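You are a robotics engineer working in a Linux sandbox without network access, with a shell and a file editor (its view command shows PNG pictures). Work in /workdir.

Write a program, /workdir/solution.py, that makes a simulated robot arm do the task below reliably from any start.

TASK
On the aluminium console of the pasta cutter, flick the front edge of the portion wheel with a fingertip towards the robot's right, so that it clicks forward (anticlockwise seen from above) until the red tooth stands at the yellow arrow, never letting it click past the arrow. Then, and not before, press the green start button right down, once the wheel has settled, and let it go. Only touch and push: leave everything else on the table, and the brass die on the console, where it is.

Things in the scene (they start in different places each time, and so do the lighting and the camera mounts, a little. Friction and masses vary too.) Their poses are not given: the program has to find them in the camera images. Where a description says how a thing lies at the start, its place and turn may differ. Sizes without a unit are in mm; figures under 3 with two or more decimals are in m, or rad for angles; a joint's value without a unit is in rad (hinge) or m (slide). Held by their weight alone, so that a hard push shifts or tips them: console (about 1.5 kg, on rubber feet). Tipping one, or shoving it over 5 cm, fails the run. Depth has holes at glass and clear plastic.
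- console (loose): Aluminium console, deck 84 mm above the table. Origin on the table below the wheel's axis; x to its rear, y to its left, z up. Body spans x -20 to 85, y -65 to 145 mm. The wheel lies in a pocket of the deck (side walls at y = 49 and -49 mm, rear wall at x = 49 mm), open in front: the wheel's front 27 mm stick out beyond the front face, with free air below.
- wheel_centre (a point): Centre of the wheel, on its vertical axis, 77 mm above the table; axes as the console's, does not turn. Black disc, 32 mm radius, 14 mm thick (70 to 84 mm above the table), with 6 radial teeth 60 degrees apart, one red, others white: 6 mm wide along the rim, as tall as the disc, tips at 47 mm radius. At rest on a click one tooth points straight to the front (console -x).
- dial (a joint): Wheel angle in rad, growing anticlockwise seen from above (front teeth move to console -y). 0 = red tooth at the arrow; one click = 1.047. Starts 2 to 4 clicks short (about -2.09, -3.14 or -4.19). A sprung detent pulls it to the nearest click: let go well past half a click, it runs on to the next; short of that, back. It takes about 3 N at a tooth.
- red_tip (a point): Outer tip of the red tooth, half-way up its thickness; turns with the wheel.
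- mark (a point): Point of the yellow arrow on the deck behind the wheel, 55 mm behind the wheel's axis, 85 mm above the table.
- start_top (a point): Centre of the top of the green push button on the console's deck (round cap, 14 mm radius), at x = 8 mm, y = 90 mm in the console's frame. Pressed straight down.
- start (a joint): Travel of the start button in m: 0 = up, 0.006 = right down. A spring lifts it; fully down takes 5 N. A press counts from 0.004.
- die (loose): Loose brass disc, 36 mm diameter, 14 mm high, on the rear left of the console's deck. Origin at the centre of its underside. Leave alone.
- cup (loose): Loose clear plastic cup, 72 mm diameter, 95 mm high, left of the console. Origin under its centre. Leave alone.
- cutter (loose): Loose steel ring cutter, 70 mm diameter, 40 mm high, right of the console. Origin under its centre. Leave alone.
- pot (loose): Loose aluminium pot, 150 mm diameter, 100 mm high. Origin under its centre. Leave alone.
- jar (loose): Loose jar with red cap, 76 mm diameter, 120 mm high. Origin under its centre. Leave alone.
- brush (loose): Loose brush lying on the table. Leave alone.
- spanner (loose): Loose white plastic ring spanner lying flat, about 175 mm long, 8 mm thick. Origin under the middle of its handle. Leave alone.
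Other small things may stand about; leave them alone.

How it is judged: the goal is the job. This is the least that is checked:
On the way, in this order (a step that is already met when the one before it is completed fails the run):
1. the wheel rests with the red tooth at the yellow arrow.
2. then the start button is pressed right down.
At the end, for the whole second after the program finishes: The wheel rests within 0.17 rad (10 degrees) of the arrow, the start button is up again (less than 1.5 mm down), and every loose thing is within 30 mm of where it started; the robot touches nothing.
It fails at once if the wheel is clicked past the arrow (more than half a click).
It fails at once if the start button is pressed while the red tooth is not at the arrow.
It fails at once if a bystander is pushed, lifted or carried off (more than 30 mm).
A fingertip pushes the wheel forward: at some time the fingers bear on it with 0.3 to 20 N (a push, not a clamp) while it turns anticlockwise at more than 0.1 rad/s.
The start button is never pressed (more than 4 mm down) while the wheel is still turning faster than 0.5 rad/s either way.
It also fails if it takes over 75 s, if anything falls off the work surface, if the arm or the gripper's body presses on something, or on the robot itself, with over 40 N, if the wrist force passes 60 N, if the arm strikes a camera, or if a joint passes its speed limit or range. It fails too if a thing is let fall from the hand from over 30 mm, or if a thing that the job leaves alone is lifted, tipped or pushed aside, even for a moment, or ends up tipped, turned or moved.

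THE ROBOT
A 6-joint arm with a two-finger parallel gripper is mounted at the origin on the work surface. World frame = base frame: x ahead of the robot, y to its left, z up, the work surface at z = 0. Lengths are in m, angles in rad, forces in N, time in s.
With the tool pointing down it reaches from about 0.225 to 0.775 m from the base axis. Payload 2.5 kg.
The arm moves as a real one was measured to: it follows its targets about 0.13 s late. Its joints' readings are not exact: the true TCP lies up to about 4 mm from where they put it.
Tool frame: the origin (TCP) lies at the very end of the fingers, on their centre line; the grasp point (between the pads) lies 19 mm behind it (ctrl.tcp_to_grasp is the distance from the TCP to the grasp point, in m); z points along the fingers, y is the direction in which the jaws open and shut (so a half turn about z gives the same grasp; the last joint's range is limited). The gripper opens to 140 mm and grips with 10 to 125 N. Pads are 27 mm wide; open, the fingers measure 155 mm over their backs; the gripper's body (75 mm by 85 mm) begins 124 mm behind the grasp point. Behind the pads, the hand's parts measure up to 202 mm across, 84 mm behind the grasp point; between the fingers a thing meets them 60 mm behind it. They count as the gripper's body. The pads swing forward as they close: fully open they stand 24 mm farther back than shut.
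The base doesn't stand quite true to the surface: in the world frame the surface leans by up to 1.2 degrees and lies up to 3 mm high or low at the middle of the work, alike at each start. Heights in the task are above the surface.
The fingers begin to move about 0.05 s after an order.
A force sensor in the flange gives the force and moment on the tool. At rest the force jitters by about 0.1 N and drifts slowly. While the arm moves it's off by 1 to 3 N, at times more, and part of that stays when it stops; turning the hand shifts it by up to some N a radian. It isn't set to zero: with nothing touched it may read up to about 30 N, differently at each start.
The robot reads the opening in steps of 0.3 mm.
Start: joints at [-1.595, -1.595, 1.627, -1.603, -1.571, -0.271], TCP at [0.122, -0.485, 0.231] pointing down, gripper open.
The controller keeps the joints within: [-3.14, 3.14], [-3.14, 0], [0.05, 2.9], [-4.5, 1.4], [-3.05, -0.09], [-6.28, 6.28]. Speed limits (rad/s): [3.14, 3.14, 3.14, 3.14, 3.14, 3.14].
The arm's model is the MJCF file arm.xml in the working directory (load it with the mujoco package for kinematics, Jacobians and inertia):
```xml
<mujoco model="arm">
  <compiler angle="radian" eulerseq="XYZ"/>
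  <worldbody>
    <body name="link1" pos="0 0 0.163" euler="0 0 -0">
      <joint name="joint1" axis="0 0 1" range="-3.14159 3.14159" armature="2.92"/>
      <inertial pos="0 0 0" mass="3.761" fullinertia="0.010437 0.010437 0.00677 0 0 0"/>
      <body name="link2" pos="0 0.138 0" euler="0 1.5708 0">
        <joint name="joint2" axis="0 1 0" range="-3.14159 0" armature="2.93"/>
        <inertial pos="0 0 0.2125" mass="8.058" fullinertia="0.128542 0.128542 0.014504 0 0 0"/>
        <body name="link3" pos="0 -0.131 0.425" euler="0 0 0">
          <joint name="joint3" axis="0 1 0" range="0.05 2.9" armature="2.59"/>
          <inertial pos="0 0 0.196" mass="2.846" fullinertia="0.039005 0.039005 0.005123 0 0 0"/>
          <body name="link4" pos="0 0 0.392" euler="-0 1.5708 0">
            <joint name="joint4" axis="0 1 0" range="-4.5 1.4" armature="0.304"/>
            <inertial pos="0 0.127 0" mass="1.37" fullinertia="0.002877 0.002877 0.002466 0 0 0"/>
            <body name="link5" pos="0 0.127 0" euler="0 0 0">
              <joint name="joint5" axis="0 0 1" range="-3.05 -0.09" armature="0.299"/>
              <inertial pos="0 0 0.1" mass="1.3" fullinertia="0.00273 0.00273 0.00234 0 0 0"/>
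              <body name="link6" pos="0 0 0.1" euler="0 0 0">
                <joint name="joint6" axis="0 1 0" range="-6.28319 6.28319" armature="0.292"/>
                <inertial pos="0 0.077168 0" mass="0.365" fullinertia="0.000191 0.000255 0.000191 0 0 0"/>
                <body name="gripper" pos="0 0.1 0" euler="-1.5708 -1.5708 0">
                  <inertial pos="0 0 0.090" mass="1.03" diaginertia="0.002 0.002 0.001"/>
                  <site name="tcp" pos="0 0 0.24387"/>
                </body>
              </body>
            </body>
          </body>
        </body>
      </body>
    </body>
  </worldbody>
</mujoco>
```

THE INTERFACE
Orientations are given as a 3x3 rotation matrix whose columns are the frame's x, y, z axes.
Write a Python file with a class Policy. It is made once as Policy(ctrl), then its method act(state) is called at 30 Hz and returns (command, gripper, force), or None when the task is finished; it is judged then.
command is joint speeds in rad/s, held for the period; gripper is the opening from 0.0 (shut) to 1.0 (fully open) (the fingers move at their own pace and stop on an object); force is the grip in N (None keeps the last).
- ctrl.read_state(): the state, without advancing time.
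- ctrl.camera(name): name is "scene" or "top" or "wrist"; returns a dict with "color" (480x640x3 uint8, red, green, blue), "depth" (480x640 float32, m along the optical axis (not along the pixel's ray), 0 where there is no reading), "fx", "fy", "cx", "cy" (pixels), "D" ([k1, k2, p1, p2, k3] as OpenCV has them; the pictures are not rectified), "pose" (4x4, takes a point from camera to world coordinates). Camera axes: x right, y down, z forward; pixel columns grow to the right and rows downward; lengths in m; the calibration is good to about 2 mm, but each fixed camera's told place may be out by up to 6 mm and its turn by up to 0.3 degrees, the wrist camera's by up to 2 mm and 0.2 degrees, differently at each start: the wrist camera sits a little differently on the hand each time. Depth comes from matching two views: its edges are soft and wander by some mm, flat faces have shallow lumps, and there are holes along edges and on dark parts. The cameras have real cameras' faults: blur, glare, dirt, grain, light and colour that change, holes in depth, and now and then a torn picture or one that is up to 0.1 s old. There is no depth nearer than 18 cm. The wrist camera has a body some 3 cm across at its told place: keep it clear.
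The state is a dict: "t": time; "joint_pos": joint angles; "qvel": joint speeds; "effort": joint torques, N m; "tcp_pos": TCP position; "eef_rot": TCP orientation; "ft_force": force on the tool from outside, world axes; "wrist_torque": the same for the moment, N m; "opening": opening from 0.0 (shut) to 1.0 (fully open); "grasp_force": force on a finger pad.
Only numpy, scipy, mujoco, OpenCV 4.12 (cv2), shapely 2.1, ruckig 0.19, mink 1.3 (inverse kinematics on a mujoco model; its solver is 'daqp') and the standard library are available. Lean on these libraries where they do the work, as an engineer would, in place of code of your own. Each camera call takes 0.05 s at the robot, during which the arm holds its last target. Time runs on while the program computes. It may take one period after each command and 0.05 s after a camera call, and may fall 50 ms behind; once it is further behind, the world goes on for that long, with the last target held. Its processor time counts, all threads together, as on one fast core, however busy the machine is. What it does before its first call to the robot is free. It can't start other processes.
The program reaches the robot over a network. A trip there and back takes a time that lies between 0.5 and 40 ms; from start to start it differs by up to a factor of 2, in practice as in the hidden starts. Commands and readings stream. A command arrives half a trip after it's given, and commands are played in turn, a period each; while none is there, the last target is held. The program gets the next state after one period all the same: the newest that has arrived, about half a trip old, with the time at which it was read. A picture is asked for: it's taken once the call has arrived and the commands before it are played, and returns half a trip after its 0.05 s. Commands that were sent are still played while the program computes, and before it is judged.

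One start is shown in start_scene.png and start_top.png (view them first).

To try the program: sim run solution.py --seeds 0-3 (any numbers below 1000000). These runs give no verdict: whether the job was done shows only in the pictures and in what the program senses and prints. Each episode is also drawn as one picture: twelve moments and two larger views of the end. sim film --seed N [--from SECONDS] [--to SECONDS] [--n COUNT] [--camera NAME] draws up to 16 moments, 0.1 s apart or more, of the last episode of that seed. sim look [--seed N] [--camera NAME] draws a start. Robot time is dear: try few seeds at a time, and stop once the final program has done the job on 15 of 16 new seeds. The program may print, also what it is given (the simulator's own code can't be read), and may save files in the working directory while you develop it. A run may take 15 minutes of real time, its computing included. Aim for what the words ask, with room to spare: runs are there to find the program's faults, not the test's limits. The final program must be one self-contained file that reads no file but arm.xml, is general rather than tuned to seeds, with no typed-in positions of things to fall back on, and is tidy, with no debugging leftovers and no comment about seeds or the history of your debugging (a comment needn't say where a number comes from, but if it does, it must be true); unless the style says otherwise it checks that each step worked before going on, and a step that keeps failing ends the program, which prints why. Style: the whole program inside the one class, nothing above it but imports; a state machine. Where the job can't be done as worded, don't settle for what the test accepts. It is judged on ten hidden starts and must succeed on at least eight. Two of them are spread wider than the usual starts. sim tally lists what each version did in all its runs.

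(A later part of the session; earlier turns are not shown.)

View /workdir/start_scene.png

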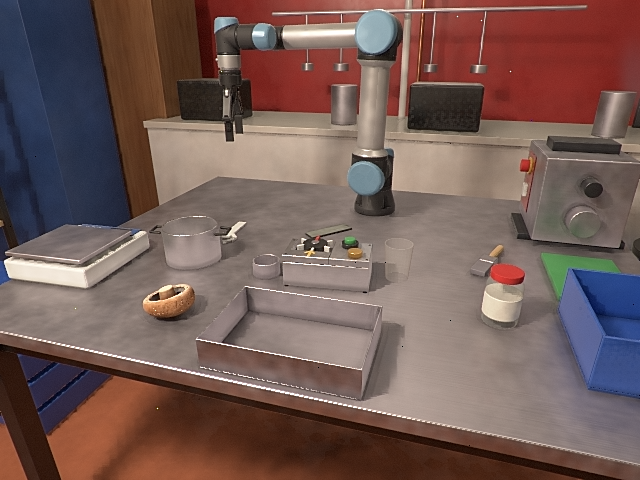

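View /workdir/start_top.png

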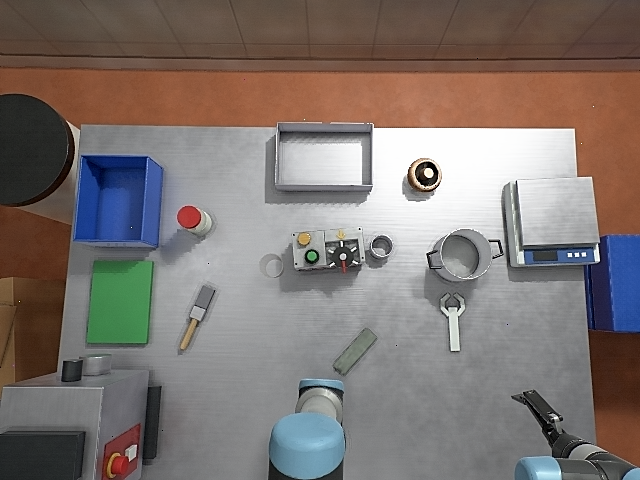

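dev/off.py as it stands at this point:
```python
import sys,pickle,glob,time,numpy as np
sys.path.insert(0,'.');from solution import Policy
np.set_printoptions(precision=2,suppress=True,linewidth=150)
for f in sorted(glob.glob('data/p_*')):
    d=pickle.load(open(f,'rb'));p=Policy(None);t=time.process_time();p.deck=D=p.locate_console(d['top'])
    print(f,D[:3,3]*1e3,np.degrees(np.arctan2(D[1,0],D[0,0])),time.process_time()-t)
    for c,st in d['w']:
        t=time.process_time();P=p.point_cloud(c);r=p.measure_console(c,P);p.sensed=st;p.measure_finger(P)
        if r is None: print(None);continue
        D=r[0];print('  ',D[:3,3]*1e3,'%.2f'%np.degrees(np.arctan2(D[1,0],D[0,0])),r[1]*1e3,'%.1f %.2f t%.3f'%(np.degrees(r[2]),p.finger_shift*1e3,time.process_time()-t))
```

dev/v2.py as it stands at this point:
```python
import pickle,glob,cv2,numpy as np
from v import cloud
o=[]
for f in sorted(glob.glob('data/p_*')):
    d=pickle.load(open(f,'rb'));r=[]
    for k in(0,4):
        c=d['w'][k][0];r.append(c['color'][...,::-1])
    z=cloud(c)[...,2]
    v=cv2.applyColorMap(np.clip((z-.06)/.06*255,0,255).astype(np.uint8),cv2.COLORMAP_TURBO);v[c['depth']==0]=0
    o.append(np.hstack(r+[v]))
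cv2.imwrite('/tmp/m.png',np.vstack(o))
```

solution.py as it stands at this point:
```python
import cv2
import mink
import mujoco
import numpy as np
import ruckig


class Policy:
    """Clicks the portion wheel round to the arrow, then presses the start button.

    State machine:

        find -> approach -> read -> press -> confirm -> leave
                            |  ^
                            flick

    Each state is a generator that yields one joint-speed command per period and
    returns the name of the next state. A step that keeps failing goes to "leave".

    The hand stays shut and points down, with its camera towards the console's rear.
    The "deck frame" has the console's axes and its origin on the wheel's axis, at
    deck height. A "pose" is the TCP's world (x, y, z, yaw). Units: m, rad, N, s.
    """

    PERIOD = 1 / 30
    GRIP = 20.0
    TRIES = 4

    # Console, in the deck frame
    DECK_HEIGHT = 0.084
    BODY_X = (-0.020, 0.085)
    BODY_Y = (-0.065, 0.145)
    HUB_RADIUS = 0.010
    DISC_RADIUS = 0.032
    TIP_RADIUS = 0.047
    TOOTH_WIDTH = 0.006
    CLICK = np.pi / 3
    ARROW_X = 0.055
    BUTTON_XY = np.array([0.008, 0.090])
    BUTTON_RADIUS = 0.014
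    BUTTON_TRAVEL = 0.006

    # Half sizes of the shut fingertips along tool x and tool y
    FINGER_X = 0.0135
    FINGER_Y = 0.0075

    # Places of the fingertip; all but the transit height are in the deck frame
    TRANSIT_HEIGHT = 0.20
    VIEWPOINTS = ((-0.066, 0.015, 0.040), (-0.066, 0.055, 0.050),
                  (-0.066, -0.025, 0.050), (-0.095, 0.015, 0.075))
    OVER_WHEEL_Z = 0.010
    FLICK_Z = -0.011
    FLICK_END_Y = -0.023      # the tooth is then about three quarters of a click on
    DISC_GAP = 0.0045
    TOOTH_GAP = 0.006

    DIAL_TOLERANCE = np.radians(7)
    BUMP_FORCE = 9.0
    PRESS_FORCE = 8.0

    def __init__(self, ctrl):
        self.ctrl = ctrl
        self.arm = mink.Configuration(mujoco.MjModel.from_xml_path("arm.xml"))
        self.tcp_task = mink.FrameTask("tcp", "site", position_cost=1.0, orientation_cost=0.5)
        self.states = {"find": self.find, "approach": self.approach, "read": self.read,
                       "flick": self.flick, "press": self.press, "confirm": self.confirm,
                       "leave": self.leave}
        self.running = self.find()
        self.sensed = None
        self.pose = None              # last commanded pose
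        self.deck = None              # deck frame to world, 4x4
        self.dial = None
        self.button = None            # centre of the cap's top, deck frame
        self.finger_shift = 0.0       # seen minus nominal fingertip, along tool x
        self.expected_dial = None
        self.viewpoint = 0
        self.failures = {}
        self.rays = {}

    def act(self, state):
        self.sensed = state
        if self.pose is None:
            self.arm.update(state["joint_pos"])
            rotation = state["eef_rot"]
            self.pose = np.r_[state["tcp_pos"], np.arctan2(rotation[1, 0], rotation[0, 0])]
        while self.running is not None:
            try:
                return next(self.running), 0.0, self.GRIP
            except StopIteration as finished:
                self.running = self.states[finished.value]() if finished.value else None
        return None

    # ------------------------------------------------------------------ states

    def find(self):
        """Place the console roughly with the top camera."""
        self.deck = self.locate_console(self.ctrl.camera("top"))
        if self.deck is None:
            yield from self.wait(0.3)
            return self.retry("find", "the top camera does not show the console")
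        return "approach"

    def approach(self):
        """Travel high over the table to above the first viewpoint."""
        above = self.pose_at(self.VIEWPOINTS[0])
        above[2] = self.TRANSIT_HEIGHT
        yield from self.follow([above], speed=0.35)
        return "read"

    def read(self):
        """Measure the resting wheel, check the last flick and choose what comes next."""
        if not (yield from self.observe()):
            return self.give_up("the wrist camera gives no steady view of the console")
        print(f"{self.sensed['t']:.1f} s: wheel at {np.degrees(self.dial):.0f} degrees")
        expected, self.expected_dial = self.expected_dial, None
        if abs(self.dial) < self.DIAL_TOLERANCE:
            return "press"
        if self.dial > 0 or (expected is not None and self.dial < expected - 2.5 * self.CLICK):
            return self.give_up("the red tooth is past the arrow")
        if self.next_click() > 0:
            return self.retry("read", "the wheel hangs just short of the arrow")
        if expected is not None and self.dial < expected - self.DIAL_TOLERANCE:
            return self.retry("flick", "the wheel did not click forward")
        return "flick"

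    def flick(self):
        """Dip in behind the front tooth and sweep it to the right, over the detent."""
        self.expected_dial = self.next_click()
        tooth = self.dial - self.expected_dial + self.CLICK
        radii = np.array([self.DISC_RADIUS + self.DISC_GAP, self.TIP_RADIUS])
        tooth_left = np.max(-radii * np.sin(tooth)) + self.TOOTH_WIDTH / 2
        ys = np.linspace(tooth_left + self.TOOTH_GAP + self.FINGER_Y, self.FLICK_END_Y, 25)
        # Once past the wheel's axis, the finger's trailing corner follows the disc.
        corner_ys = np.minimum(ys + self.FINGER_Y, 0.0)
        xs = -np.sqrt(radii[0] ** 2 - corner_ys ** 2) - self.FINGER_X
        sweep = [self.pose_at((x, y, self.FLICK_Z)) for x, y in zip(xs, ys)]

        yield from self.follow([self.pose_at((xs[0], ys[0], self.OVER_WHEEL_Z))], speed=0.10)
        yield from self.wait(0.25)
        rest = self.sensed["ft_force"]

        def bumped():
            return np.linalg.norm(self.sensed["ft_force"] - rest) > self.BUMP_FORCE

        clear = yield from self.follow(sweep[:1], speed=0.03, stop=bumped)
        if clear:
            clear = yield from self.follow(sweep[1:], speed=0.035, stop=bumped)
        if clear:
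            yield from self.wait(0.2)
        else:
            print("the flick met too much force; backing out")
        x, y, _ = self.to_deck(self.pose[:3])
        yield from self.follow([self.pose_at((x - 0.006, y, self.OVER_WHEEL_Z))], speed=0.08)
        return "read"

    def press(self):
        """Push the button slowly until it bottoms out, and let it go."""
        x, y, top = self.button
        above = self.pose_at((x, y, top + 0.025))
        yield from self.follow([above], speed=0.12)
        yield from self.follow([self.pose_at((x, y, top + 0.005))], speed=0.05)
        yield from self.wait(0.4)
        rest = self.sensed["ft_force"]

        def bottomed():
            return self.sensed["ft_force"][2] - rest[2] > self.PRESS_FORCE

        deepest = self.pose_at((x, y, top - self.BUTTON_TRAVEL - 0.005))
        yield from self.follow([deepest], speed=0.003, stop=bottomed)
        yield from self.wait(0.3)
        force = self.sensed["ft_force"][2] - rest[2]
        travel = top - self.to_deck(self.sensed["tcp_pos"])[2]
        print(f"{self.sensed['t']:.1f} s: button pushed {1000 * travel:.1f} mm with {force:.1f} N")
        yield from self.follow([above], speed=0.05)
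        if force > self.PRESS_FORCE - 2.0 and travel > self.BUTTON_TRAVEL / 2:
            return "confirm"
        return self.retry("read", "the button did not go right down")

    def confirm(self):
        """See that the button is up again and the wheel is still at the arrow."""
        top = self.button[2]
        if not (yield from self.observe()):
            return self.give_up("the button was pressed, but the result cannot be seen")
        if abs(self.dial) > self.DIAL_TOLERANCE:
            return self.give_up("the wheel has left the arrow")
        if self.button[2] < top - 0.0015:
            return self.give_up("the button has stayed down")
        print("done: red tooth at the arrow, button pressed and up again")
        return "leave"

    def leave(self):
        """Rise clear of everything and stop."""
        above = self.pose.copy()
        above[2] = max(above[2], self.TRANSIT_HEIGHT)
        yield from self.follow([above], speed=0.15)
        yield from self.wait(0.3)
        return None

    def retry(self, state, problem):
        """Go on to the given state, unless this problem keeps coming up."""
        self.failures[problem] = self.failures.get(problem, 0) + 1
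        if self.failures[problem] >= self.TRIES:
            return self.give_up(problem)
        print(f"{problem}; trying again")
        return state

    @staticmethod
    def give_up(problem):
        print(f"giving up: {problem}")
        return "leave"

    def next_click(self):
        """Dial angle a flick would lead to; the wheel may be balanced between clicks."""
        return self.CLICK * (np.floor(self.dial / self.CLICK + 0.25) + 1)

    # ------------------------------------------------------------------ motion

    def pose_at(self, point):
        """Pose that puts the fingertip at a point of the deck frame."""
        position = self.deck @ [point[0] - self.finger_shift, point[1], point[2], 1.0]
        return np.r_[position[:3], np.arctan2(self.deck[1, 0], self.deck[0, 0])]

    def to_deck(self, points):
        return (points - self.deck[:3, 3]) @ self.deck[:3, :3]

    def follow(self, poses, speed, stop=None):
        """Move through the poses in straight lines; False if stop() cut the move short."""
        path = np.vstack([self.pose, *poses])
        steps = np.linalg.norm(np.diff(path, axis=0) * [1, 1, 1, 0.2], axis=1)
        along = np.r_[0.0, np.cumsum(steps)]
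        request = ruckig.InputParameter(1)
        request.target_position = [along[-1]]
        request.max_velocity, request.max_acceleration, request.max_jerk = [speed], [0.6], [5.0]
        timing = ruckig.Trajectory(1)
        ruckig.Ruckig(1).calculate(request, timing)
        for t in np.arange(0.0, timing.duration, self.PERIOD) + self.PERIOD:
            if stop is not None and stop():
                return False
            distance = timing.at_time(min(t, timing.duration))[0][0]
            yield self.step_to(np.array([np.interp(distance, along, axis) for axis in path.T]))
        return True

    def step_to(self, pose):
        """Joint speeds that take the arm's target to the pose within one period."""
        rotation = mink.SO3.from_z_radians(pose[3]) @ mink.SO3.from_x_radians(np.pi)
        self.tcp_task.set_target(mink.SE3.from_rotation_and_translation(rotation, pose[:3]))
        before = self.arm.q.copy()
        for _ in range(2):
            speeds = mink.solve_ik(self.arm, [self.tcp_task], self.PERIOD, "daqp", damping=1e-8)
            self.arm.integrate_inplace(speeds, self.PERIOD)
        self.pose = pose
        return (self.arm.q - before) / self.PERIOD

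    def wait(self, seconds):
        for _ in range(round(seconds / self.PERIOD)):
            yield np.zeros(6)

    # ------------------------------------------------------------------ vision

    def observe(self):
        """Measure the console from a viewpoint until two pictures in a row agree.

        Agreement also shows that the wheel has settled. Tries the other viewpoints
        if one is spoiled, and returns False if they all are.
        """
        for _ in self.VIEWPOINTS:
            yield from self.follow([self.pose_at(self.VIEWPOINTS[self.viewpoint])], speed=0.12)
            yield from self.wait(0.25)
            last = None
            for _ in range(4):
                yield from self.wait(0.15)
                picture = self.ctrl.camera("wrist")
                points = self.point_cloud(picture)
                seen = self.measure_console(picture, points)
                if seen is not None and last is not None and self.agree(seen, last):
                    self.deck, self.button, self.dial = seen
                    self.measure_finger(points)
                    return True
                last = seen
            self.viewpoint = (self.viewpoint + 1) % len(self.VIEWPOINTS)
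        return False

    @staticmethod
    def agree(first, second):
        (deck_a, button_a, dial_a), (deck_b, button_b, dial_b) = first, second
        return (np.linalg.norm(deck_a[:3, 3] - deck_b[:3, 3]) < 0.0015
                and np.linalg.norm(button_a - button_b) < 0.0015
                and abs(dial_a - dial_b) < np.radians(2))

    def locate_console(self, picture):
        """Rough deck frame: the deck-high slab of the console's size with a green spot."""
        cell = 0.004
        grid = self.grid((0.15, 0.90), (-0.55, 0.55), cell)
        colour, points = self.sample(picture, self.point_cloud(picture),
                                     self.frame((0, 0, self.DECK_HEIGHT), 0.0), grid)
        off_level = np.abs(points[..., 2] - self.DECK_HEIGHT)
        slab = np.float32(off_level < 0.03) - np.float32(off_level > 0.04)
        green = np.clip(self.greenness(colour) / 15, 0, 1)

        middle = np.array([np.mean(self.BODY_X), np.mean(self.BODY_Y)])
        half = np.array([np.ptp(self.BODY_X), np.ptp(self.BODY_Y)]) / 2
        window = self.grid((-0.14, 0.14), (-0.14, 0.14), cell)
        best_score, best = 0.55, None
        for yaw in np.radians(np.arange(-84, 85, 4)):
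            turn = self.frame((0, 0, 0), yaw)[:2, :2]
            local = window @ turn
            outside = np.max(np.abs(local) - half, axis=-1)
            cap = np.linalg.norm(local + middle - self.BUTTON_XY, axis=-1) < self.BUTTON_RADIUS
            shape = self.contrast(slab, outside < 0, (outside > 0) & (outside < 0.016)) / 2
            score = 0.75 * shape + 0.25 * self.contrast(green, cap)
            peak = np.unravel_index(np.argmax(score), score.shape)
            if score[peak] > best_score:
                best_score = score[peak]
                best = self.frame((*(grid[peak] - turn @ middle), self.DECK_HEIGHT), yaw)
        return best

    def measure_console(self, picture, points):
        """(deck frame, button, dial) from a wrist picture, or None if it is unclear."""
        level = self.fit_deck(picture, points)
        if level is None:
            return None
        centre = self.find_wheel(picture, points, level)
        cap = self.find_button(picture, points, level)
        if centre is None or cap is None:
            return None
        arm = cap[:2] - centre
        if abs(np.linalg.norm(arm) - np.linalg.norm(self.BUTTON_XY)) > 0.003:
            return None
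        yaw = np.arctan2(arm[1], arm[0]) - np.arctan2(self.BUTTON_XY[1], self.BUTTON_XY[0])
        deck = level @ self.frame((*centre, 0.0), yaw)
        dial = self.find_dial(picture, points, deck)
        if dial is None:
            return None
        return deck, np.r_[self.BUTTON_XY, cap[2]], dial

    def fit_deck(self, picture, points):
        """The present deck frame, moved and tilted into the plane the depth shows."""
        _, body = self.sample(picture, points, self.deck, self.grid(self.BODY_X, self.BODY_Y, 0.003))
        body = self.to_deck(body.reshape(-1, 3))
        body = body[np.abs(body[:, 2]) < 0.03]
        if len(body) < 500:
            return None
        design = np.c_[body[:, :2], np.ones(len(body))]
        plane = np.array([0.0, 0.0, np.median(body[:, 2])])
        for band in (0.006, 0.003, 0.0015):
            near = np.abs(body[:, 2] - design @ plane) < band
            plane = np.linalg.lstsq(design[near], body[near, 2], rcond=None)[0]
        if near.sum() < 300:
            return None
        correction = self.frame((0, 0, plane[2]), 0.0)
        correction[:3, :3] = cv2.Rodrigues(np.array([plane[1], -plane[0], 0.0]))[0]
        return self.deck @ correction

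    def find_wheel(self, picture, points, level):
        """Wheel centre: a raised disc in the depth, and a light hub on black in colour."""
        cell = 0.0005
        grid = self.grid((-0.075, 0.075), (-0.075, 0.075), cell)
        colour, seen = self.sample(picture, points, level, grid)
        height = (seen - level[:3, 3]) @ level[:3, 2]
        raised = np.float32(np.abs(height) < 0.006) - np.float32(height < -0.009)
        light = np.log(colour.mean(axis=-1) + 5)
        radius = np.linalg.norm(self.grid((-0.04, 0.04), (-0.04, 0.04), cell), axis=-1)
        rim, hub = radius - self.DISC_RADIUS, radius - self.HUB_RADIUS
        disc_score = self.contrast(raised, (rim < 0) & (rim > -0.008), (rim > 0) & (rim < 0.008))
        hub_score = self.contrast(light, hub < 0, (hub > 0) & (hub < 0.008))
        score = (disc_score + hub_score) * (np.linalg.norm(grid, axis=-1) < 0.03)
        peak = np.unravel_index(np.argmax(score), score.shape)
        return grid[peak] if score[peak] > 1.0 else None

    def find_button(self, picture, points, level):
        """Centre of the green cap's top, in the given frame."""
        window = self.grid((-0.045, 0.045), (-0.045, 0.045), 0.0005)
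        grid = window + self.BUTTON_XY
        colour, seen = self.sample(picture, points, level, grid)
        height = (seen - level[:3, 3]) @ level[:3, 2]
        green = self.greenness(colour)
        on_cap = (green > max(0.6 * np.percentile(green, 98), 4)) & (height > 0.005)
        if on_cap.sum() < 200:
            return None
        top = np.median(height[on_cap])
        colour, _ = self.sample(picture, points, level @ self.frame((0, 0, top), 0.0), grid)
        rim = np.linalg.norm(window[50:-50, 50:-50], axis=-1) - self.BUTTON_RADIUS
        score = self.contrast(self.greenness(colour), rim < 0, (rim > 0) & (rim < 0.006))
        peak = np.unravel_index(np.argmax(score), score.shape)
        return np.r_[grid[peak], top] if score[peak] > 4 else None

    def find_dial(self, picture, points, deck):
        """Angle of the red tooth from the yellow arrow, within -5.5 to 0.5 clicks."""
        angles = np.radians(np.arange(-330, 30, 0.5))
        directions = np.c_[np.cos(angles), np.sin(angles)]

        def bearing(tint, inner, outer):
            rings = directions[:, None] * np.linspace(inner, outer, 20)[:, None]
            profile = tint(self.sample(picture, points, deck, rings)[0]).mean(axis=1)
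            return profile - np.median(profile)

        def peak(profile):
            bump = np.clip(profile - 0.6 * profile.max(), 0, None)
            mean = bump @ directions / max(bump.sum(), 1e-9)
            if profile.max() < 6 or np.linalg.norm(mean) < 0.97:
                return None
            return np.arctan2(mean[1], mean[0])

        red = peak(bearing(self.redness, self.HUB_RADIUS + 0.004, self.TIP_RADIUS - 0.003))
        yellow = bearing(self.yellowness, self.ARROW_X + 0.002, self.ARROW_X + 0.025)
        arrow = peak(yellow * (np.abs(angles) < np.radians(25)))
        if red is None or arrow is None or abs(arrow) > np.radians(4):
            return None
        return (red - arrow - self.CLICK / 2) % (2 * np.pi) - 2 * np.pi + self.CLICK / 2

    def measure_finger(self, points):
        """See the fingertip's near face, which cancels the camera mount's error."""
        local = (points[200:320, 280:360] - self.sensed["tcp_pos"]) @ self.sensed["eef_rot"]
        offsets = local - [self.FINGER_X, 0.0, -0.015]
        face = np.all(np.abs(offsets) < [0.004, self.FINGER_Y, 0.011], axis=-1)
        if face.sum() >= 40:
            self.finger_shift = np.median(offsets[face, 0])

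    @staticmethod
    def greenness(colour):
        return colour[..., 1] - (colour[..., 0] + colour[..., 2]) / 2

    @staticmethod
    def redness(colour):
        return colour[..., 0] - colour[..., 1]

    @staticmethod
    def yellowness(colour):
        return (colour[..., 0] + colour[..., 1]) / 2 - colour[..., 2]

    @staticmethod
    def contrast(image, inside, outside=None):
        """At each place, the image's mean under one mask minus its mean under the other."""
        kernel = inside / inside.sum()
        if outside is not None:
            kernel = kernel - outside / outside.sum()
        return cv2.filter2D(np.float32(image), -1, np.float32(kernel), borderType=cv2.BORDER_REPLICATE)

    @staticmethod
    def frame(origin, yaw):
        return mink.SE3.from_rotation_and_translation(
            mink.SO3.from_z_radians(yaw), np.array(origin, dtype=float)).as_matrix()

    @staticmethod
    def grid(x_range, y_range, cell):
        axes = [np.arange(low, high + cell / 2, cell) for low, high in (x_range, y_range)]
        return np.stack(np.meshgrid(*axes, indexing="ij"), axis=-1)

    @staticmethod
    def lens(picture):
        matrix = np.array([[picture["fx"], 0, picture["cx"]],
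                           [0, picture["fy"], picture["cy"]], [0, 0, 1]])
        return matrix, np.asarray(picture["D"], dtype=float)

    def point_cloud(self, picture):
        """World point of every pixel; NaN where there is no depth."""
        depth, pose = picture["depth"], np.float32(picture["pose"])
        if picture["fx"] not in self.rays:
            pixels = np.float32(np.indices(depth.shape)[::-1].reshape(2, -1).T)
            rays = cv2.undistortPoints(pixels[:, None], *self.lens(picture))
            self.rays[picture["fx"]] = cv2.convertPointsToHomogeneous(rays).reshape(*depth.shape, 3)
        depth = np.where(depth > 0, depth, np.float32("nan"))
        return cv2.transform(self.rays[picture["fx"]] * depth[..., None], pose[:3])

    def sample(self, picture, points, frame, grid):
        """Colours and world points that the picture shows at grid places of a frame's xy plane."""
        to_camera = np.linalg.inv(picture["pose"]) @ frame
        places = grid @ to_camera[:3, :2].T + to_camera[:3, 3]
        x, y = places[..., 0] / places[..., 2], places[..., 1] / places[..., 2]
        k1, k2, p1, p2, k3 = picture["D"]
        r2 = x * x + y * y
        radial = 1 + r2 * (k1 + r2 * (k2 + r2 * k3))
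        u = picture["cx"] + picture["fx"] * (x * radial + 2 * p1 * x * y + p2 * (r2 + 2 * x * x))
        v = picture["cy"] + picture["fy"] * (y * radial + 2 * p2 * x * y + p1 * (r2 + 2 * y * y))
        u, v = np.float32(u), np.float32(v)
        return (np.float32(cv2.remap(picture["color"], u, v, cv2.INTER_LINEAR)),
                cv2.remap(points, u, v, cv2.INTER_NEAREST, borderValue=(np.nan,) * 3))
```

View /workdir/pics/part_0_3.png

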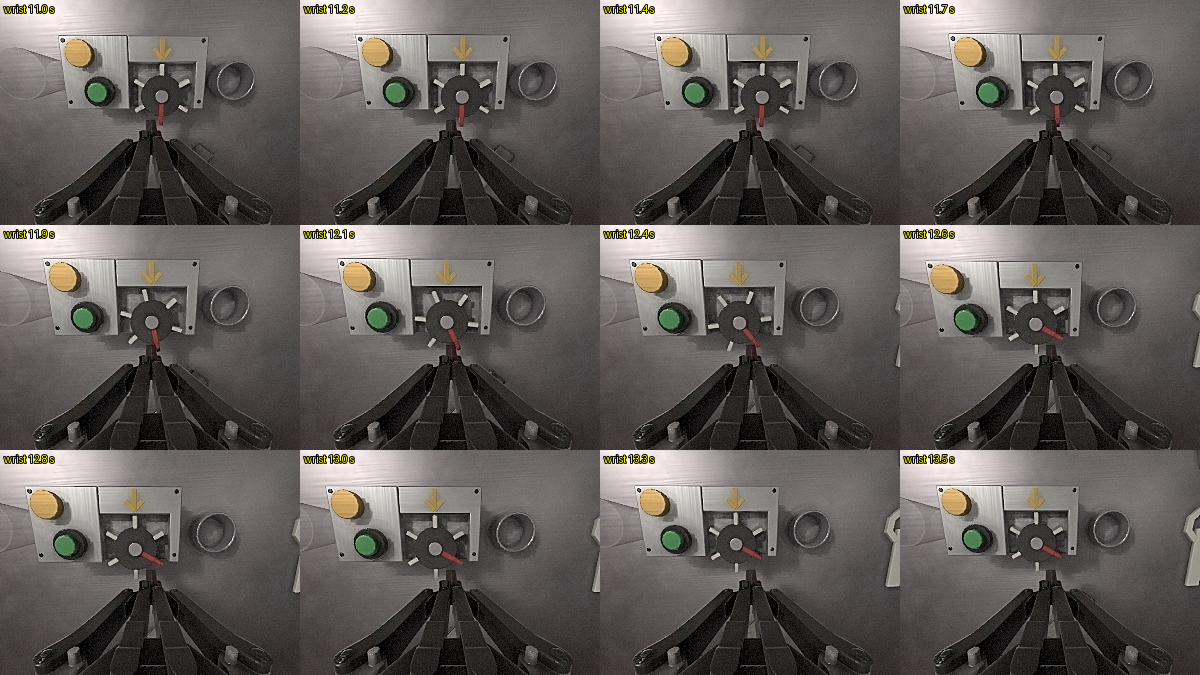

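```bash
cd /workdir; python - <<'E'
s=open('solution.py').read()
s=s.replace("""        yield from self.follow([above], speed=0.05)
        if force > self.PRESS_FORCE - 2.0 and travel > self.BUTTON_TRAVEL / 2:
""","""        yield from self.follow([above], speed=0.05)
        if force > self.PRESS_FORCE and travel > self.BUTTON_TRAVEL - self.HEIGHT_ERROR:
""").replace("""    BUMP_FORCE = 9.0
    PRESS_FORCE = 8.0
""","""    HEIGHT_ERROR = 0.0025     # allowed between seen and touched heights
    BUMP_FORCE = 9.0
    PRESS_FORCE = 8.0         # more than the button's spring gives: it is on its stop
""")
open('solution.py','w').write(s)
E
cat solution.py dev/wrap.txt > dev/logged.py; sim run dev/logged.py --seeds 9,16,19,23 | grep -v 'deck \['
```

```text
seed 9: ran (32.12 s, 0.12 s of it while the program computed)
  peaks (forces smoothed over 0.04 s; joint_speed as a share of its limit): {'wrist_N': 11.22, 'joint_speed': 0.24}
  printed:
    4.3 s: wheel at -147 degrees
    9.1 s: wheel at -120 degrees
    14.4 s: wheel at -60 degrees
    19.6 s: wheel at -0 degrees
       cap seen down by 5.7 mm 6
    26.9 s: button pushed 7.1 mm with 10.2 N
    done: red tooth at the arrow, button pressed and up again
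seed 16: ran (33.15 s, 0.17 s of it while the program computed)
  peaks (forces smoothed over 0.04 s; joint_speed as a share of its limit): {'wrist_N': 12.88, 'joint_speed': 0.29}
  printed:
    4.6 s: wheel at -180 degrees
    9.9 s: wheel at -120 degrees
    15.1 s: wheel at -60 degrees
    20.4 s: wheel at -0 degrees
       cap seen down by 6.9 mm 63
    27.9 s: button pushed 8.2 mm with 12.5 N
    done: red tooth at the arrow, button pressed and up again
seed 19: ran (37.75 s, 0.16 s of it while the program computed)
  peaks (forces smoothed over 0.04 s; joint_speed as a share of its limit): {'wrist_N': 11.57, 'joint_speed': 0.29}
  printed:
    4.8 s: wheel at -209 degrees
    9.6 s: wheel at -180 degrees
    14.9 s: wheel at -120 degrees
    20.1 s: wheel at -60 degrees
    25.4 s: wheel at 0 degrees
       cap seen down by 7.1 mm 100
    32.5 s: button pushed 6.8 mm with 10.6 N
    done: red tooth at the arrow, button pressed and up again
seed 23: ran (32.81 s, 0.18 s of it while the program computed)
  peaks (forces smoothed over 0.04 s; joint_speed as a share of its limit): {'wrist_N': 12.4, 'joint_speed': 0.29}
  printed:
    4.2 s: wheel at -179 degrees
    9.5 s: wheel at -120 degrees
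    14.7 s: wheel at -60 degrees
    20.0 s: wheel at -0 degrees
       cap seen down by 6.5 mm 67
    27.5 s: button pushed 8.2 mm with 11.3 N
    done: red tooth at the arrow, button pressed and up again
seed 9 drawn, picture: /workdir/pics/film_10_9.png
seed 16 drawn, picture: /workdir/pics/film_10_16.png
seed 19 drawn, picture: /workdir/pics/film_10_19.png
seed 23 drawn, picture: /workdir/pics/film_10_23.png
4 run
```

```bash
cd /workdir; sed -i 's|return colour\[..., 1\] - (colour\[..., 0\] + colour\[..., 2\]) / 2|return colour[..., 1] - np.maximum(colour[..., 0], colour[..., 2])|' solution.py; grep -n -A1 "def greenness" solution.py
cat > dev/stress.py <<'E'
import sys,pickle,glob,cv2,numpy as np
sys.path.insert(0,'.');from solution import Policy
rng=np.random.default_rng(0)
def spoil(c,holes):
    c=dict(c);a=np.float32(c['color'])*rng.uniform(.45,1.6)*rng.uniform(.88,1.12,3)
    v,u=np.indices((480,640));g=rng.uniform(0,.75)*np.exp(-((u-rng.uniform(200,400))**2+(v-rng.uniform(80,300))**2)/2/rng.uniform(40,140)**2)[...,None]
    a=cv2.GaussianBlur(a*(1-g)+255*g,(0,0),rng.uniform(.3,1.6))+rng.normal(0,rng.uniform(0,10),a.shape)
    c['color']=np.clip(a,0,255).astype(np.uint8)
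    n=cv2.GaussianBlur(rng.normal(size=(480,640)),(0,0),5);c['depth']=c['depth']*(n>np.quantile(n,rng.uniform(0,holes)));return c
for f in sorted(glob.glob('data/p_*')):
    d=pickle.load(open(f,'rb'));p=Policy(None);D=p.deck=p.locate_console(d['top']);c=d['w'][2][0];ref=p.measure_console(c,p.point_cloud(c))
    e=[p.locate_console(spoil(d['top'],.5)) for _ in range(12)]
    print('top none',sum(x is None for x in e),'max err',max(np.linalg.norm(x[:2,3]-ref[0][:2,3]) for x in e if x is not None))
    E=[];n=0
    for i in range(80):
        p.deck=ref[0]@p.frame(rng.uniform(-1,1,3)*[.012,.012,.008],rng.uniform(-.09,.09));s=spoil(c,.5);r=p.measure_console(s,p.point_cloud(s))
        if r is None:n+=1;continue
        E.append([np.linalg.norm(r[0][:3,3]-ref[0][:3,3])*1e3,abs(r[1][2]-ref[1][2])*1e3,np.degrees(abs(r[2]-ref[2]))])
    print(' wrist none',n,'max err mm,mm,deg',np.max(E,0).round(2))
E
python dev/stress.py
```

```text
421:    def greenness(colour):
422-        return colour[..., 1] - np.maximum(colour[..., 0], colour[..., 2])
top none 3 max err 0.005384764234862962
 wrist none 9 max err mm,mm,deg [0.89 0.37 2.09]
top none 1 max err 0.013553758345250792
 wrist none 7 max err mm,mm,deg [0.7  0.28 2.14]
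top none 1 max err 0.004609767057920298
 wrist none 10 max err mm,mm,deg [0.75 0.35 2.04]
```

```bash
cd /workdir; cat > dev/marg.py <<'E'
import pickle,glob,cv2,numpy as np
src=open('solution.py').read().replace('0.55, None','0.0, None').replace('        return best\n','        return best,best_score\n');exec(src)
o=[]
for f in sorted(glob.glob('data/p_*')):
    c=pickle.load(open(f,'rb'))['top'];p=Policy(None);D,s=p.locate_console(c);P=p.point_cloud(c)
    m=np.linalg.norm(P[...,:2]-(D@[.03,.04,0,1])[:2],axis=-1)<.14
    c2=dict(c,depth=c['depth']*~m,color=np.where(m[...,None],128,c['color']).astype(np.uint8));D2,s2=p.locate_console(c2)
    sat=c['color'].min(-1)>250
    print(s,s2,D2[:2,3],'holes in saturated',(c['depth'][sat]==0).mean(),sat.sum())
    a=c['color'][...,::-1].copy();a[c['depth']==0]=(255,0,255);o.append(a)
cv2.imwrite('/tmp/m.png',np.hstack(o))
E
python dev/marg.py
```

View /tmp/m.png

```text
0.92712766 0.3411111 [0.59294937 0.50878851] holes in saturated 0.022082904463366707 10687
0.89781797 0.34321833 [0.58291264 0.50488226] holes in saturated 0.01468941439957842 15181
0.9026237 0.33683276 [0.5837047  0.50325435] holes in saturated 0.030434782608695653 7590
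```

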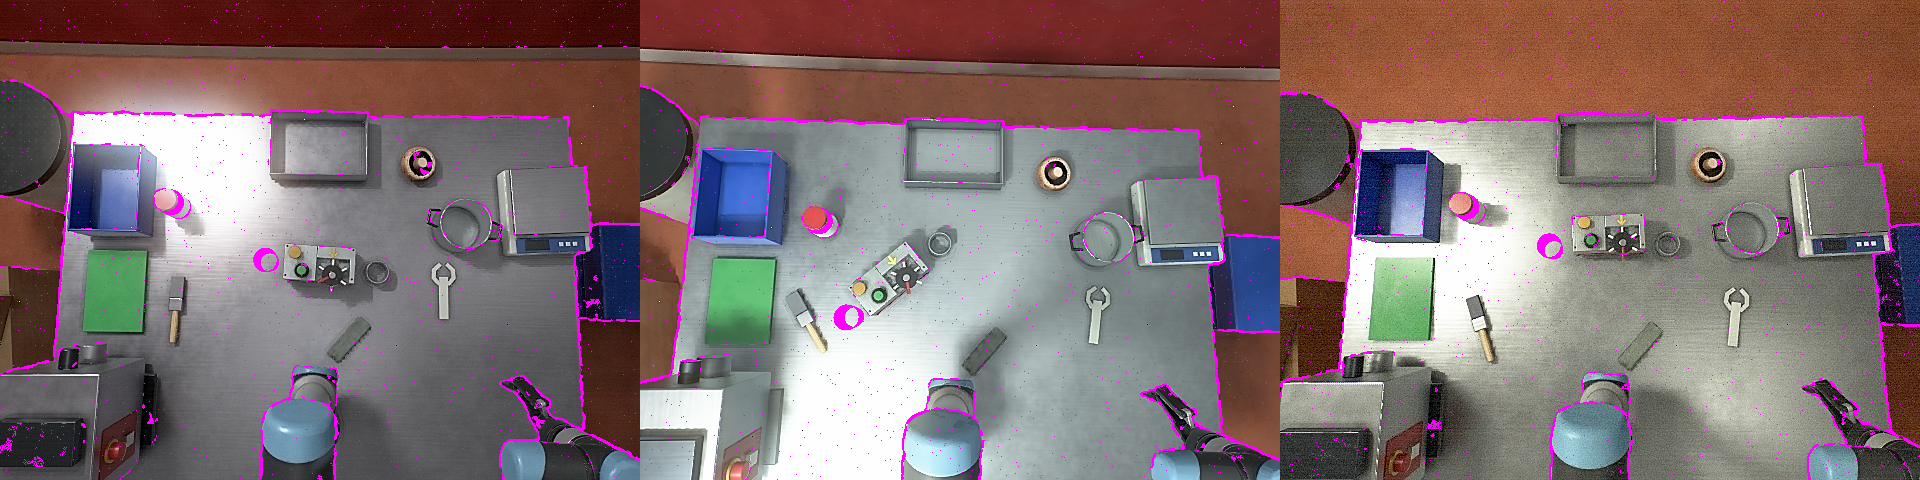

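```bash
cd /workdir; python - <<'E'
s=open('solution.py').read()
def rep(a,b):
    global s
    assert a in s,a
    s=s.replace(a,b)
rep("""        window = self.grid((-0.045, 0.045), (-0.045, 0.045), 0.0005)
        grid = window + self.BUTTON_XY
""","""        cell = 0.0005
        grid = self.grid((-0.045, 0.045), (-0.045, 0.045), cell) + self.BUTTON_XY
""")
rep("""        rim = np.linalg.norm(window[50:-50, 50:-50], axis=-1) - self.BUTTON_RADIUS
""","""        radius = np.linalg.norm(self.grid((-0.02, 0.02), (-0.02, 0.02), cell), axis=-1)
        rim = radius - self.BUTTON_RADIUS
""")
rep("""(points[200:320, 280:360] - self""","""(points - self""")
rep("""        _, body = self.sample(picture, points, self.deck, self.grid(self.BODY_X, self.BODY_Y, 0.003))
""","""        grid = self.grid(self.BODY_X, self.BODY_Y, 0.003)
        _, body = self.sample(picture, points, self.deck, grid)
""")
rep("""        return cv2.filter2D(np.float32(image), -1, np.float32(kernel), borderType=cv2.BORDER_REPLICATE)
""","""        return cv2.filter2D(np.float32(image), -1, np.float32(kernel),
                            borderType=cv2.BORDER_REPLICATE)
""")
rep("""        arm = cap[:2] - centre
        if abs(np.linalg.norm(arm)""","""        span = cap[:2] - centre
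        if abs(np.linalg.norm(span)""")
rep("np.arctan2(arm[1], arm[0])","np.arctan2(span[1], span[0])")
rep("def bearing(","def around(");rep("(bearing(","(around(");rep("= bearing(","= around(")
rep("wheel at {np.degrees(self.dial):.0f} degrees","wheel at {round(np.degrees(self.dial))} degrees")
open('solution.py','w').write(s)
E
python dev/off.py | head -8; sim run solution.py --seeds 1000-1003;  sim run solution.py --seeds 1004-1007
```

```text
data/p_1799220981637.pkl [450.79 -51.64  84.  ] -4.0 0.6602399909999999
   [453.63 -46.82  83.63] -3.37 [ 8.   90.   21.69] -239.7 0.08 t0.208
   [453.13 -46.79  83.65] -3.69 [ 8.   90.   21.56] -240.4 0.22 t0.139
   [453.13 -46.79  83.73] -3.39 [ 8.  90.  21.7] -239.9 0.04 t0.094
   [453.13 -46.79  83.72] -3.39 [ 8.   90.   21.75] -239.9 0.17 t0.098
   [453.13 -46.79  83.78] -3.71 [ 8.   90.   21.66] -239.8 0.15 t0.092
   [453.13 -46.79  83.79] -3.71 [ 8.   90.   21.61] -239.8 0.13 t0.106
data/p_1799220982237.pkl [462.82 134.47  84.  ] 40.0 0.5450947209999999
seed 1000: ran (32.37 s, 0.12 s of it while the program computed)
  peaks (forces smoothed over 0.04 s; joint_speed as a share of its limit): {'wrist_N': 12.64, 'joint_speed': 0.3}
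  printed:
    4.1 s: wheel at -180 degrees
    9.4 s: wheel at -120 degrees
    14.6 s: wheel at -60 degrees
    19.9 s: wheel at 0 degrees
    27.1 s: button pushed 8.2 mm with 11.8 N
    done: red tooth at the arrow, button pressed and up again
seed 1001: ran (36.73 s, 0.12 s of it while the program computed)
  peaks (forces smoothed over 0.04 s; joint_speed as a share of its limit): {'wrist_N': 13.33, 'joint_speed': 0.22}
  printed:
    3.8 s: wheel at -240 degrees
    9.1 s: wheel at -180 degrees
    14.3 s: wheel at -120 degrees
    19.6 s: wheel at -60 degrees
    24.8 s: wheel at 0 degrees
    31.5 s: button pushed 6.5 mm with 12.3 N
    done: red tooth at the arrow, button pressed and up again
seed 1002: ran (32.56 s, 0.15 s of it while the program computed)
  peaks (forces smoothed over 0.04 s; joint_speed as a share of its limit): {'wrist_N': 11.97, 'joint_speed': 0.29}
  printed:
    4.3 s: wheel at -179 degrees
    9.5 s: wheel at -120 degrees
    14.8 s: wheel at -60 degrees
    20.1 s: wheel at 0 degrees
    27.3 s: button pushed 8.2 mm with 11.2 N
    done: red tooth at the arrow, button pressed and up again
seed 1003: ran (26.98 s, 0.12 s of it while the program computed)
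  peaks (forces smoothed over 0.04 s; joint_speed as a share of its limit): {'wrist_N': 12.19, 'joint_speed': 0.29}
  printed:
    4.4 s: wheel at -120 degrees
    9.7 s: wheel at -60 degrees
    14.9 s: wheel at 0 degrees
    21.8 s: button pushed 7.0 mm with 11.4 N
    done: red tooth at the arrow, button pressed and up again
seed 1000 drawn, picture: /workdir/pics/film_14_1000.png
seed 1001 drawn, picture: /workdir/pics/film_14_1001.png
seed 1002 drawn, picture: /workdir/pics/film_14_1002.png
seed 1003 drawn, picture: /workdir/pics/film_14_1003.png
4 run
seed 1004: ran (32.52 s, 0.17 s of it while the program computed)
  peaks (forces smoothed over 0.04 s; joint_speed as a share of its limit): {'wrist_N': 12.97, 'joint_speed': 0.29}
  printed:
    4.0 s: wheel at -180 degrees
    9.3 s: wheel at -119 degrees
    14.6 s: wheel at -60 degrees
    19.8 s: wheel at 0 degrees
    27.3 s: button pushed 8.6 mm with 11.8 N
    done: red tooth at the arrow, button pressed and up again
seed 1005: ran (27.46 s, 0.08 s of it while the program computed)
  peaks (forces smoothed over 0.04 s; joint_speed as a share of its limit): {'wrist_N': 12.2, 'joint_speed': 0.28}
  printed:
    4.4 s: wheel at -120 degrees
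    9.7 s: wheel at -60 degrees
    14.9 s: wheel at 0 degrees
    22.2 s: button pushed 8.0 mm with 10.9 N
    done: red tooth at the arrow, button pressed and up again
seed 1006: ran (26.28 s, 0.11 s of it while the program computed)
  peaks (forces smoothed over 0.04 s; joint_speed as a share of its limit): {'wrist_N': 12.02, 'joint_speed': 0.31}
  printed:
    4.2 s: wheel at -120 degrees
    9.4 s: wheel at -60 degrees
    14.7 s: wheel at 0 degrees
    21.1 s: button pushed 5.7 mm with 11.2 N
    done: red tooth at the arrow, button pressed and up again
seed 1007: ran (32.51 s, 0.07 s of it while the program computed)
  peaks (forces smoothed over 0.04 s; joint_speed as a share of its limit): {'wrist_N': 11.46, 'joint_speed': 0.31}
  printed:
    4.7 s: wheel at -180 degrees
    10.0 s: wheel at -120 degrees
    15.2 s: wheel at -60 degrees
    20.5 s: wheel at 0 degrees
    27.3 s: button pushed 6.7 mm with 10.5 N
    done: red tooth at the arrow, button pressed and up again
seed 1004 drawn, picture: /workdir/pics/film_18_1004.png
seed 1005 drawn, picture: /workdir/pics/film_18_1005.png
seed 1006 drawn, picture: /workdir/pics/film_18_1006.png
seed 1007 drawn, picture: /workdir/pics/film_18_1007.png
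4 run
```

```bash
cd /workdir; sim run solution.py --seeds 1008-1011;  sim run solution.py --seeds 1012-1015; sim tally
python - <<'E'
import cv2,glob,numpy as np
o=[]
for s in range(1000,1016):
    a=cv2.imread(glob.glob(f'pics/film_*_{s}.png')[0])[675:,:600][50:270,60:520].copy();cv2.putText(a,str(s),(5,20),0,.7,(0,0,255),2);o.append(a)
cv2.imwrite('/tmp/m.png',np.vstack([np.hstack(o[i:i+4]) for i in range(0,16,4)]))
E
```

View /tmp/m.png

```text
seed 1008: ran (27.75 s, 0.14 s of it while the program computed)
  peaks (forces smoothed over 0.04 s; joint_speed as a share of its limit): {'wrist_N': 12.9, 'joint_speed': 0.27}
  printed:
    4.5 s: wheel at -120 degrees
    9.8 s: wheel at -60 degrees
    15.1 s: wheel at 0 degrees
    22.5 s: button pushed 8.7 mm with 10.7 N
    done: red tooth at the arrow, button pressed and up again
seed 1009: ran (27.07 s, 0.11 s of it while the program computed)
  peaks (forces smoothed over 0.04 s; joint_speed as a share of its limit): {'wrist_N': 12.45, 'joint_speed': 0.25}
  printed:
    4.4 s: wheel at -119 degrees
    9.7 s: wheel at -60 degrees
    14.9 s: wheel at 0 degrees
    21.8 s: button pushed 6.9 mm with 10.9 N
    done: red tooth at the arrow, button pressed and up again
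seed 1010: ran (26.1 s, 0.13 s of it while the program computed)
  peaks (forces smoothed over 0.04 s; joint_speed as a share of its limit): {'wrist_N': 14.83, 'joint_speed': 0.28}
  printed:
    4.0 s: wheel at -120 degrees
    9.4 s: wheel at -60 degrees
    14.6 s: wheel at 0 degrees
    20.9 s: button pushed 5.5 mm with 13.4 N
    done: red tooth at the arrow, button pressed and up again
seed 1011: ran (37.37 s, 0.11 s of it while the program computed)
  peaks (forces smoothed over 0.04 s; joint_speed as a share of its limit): {'wrist_N': 12.47, 'joint_speed': 0.29}
  printed:
    4.5 s: wheel at -239 degrees
    9.7 s: wheel at -180 degrees
    15.0 s: wheel at -120 degrees
    20.2 s: wheel at -60 degrees
    25.5 s: wheel at 0 degrees
    32.1 s: button pushed 6.5 mm with 11.0 N
    done: red tooth at the arrow, button pressed and up again
seed 1008 drawn, picture: /workdir/pics/film_22_1008.png
seed 1009 drawn, picture: /workdir/pics/film_22_1009.png
seed 1010 drawn, picture: /workdir/pics/film_22_1010.png
seed 1011 drawn, picture: /workdir/pics/film_22_1011.png
4 run
seed 1012: ran (32.92 s, 0.15 s of it while the program computed)
  peaks (forces smoothed over 0.04 s; joint_speed as a share of its limit): {'wrist_N': 12.13, 'joint_speed': 0.26}
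  printed:
    4.7 s: wheel at -180 degrees
    10.0 s: wheel at -120 degrees
    15.3 s: wheel at -60 degrees
    20.5 s: wheel at 0 degrees
    27.6 s: button pushed 7.8 mm with 11.5 N
    done: red tooth at the arrow, button pressed and up again
seed 1013: ran (31.51 s, 0.12 s of it while the program computed)
  peaks (forces smoothed over 0.04 s; joint_speed as a share of its limit): {'wrist_N': 13.15, 'joint_speed': 0.24}
  printed:
    3.9 s: wheel at -148 degrees
    8.7 s: wheel at -120 degrees
    13.9 s: wheel at -60 degrees
    19.2 s: wheel at 0 degrees
    26.3 s: button pushed 7.6 mm with 11.7 N
    done: red tooth at the arrow, button pressed and up again
seed 1014: ran (32.64 s, 0.1 s of it while the program computed)
  peaks (forces smoothed over 0.04 s; joint_speed as a share of its limit): {'wrist_N': 12.84, 'joint_speed': 0.28}
  printed:
    4.7 s: wheel at -180 degrees
    10.0 s: wheel at -119 degrees
    15.2 s: wheel at -61 degrees
    20.4 s: wheel at 0 degrees
    27.4 s: button pushed 7.4 mm with 11.6 N
    done: red tooth at the arrow, button pressed and up again
seed 1015: ran (37.91 s, 0.14 s of it while the program computed)
  peaks (forces smoothed over 0.04 s; joint_speed as a share of its limit): {'wrist_N': 12.98, 'joint_speed': 0.31}
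  printed:
    4.5 s: wheel at -240 degrees
    9.8 s: wheel at -180 degrees
    15.1 s: wheel at -120 degrees
    20.4 s: wheel at -60 degrees
    25.6 s: wheel at 0 degrees
    32.7 s: button pushed 7.5 mm with 11.9 N
    done: red tooth at the arrow, button pressed and up again
seed 1012 drawn, picture: /workdir/pics/film_26_1012.png
seed 1013 drawn, picture: /workdir/pics/film_26_1013.png
seed 1014 drawn, picture: /workdir/pics/film_26_1014.png
seed 1015 drawn, picture: /workdir/pics/film_26_1015.png
4 run
version 1, dev/grab.py: 1 runs, on seeds 1; peak wrist force 0 N, highest fall 0 mm, largest shift of a thing to be left alone 0 mm
version 2, dev/probe.py: 3 runs, on seeds 1-3; peak wrist force 1 N, highest fall 0 mm, largest shift of a thing to be left alone 0 mm
version 3, dev/logged.py: 2 runs, on seeds 1,3; peak wrist force 14 N, highest fall 0 mm, largest shift of a thing to be left alone 0 mm
version 4, dev/logged.py: 4 runs, on seeds 9,16,19,23; peak wrist force 13 N, highest fall 0 mm, largest shift of a thing to be left alone 0 mm
version 5, solution.py as it stands: 16 runs, on seeds 1000-1015; peak wrist force 15 N, highest fall 0 mm, largest shift of a thing to be left alone 0 mm
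```

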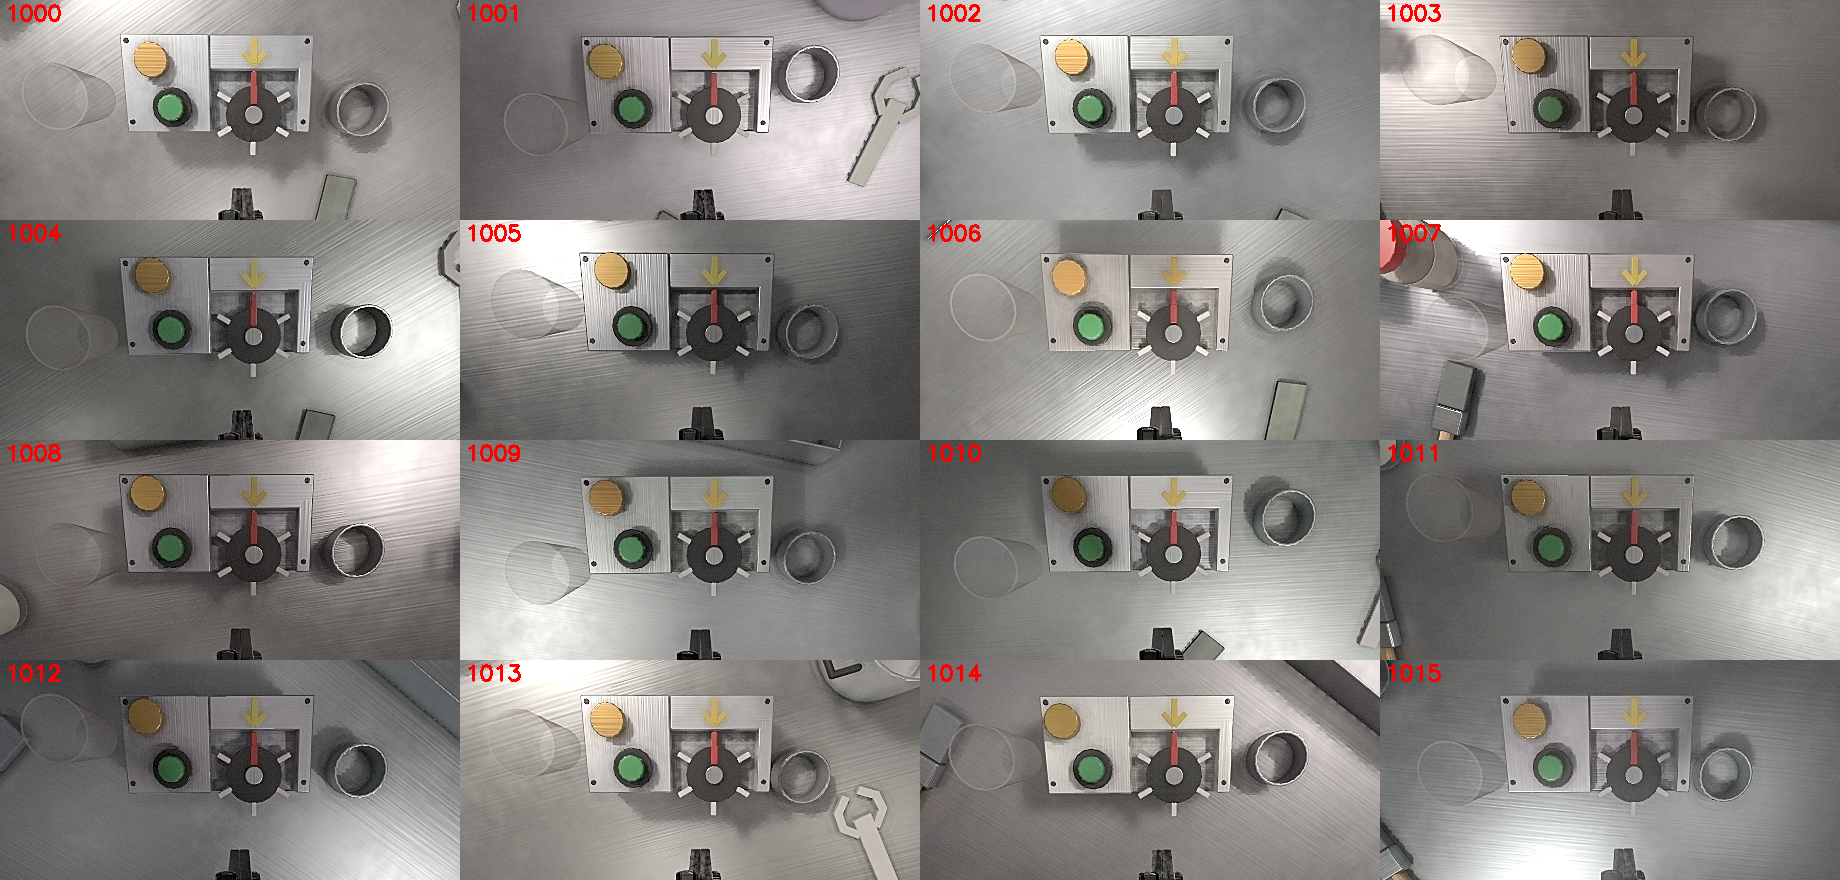

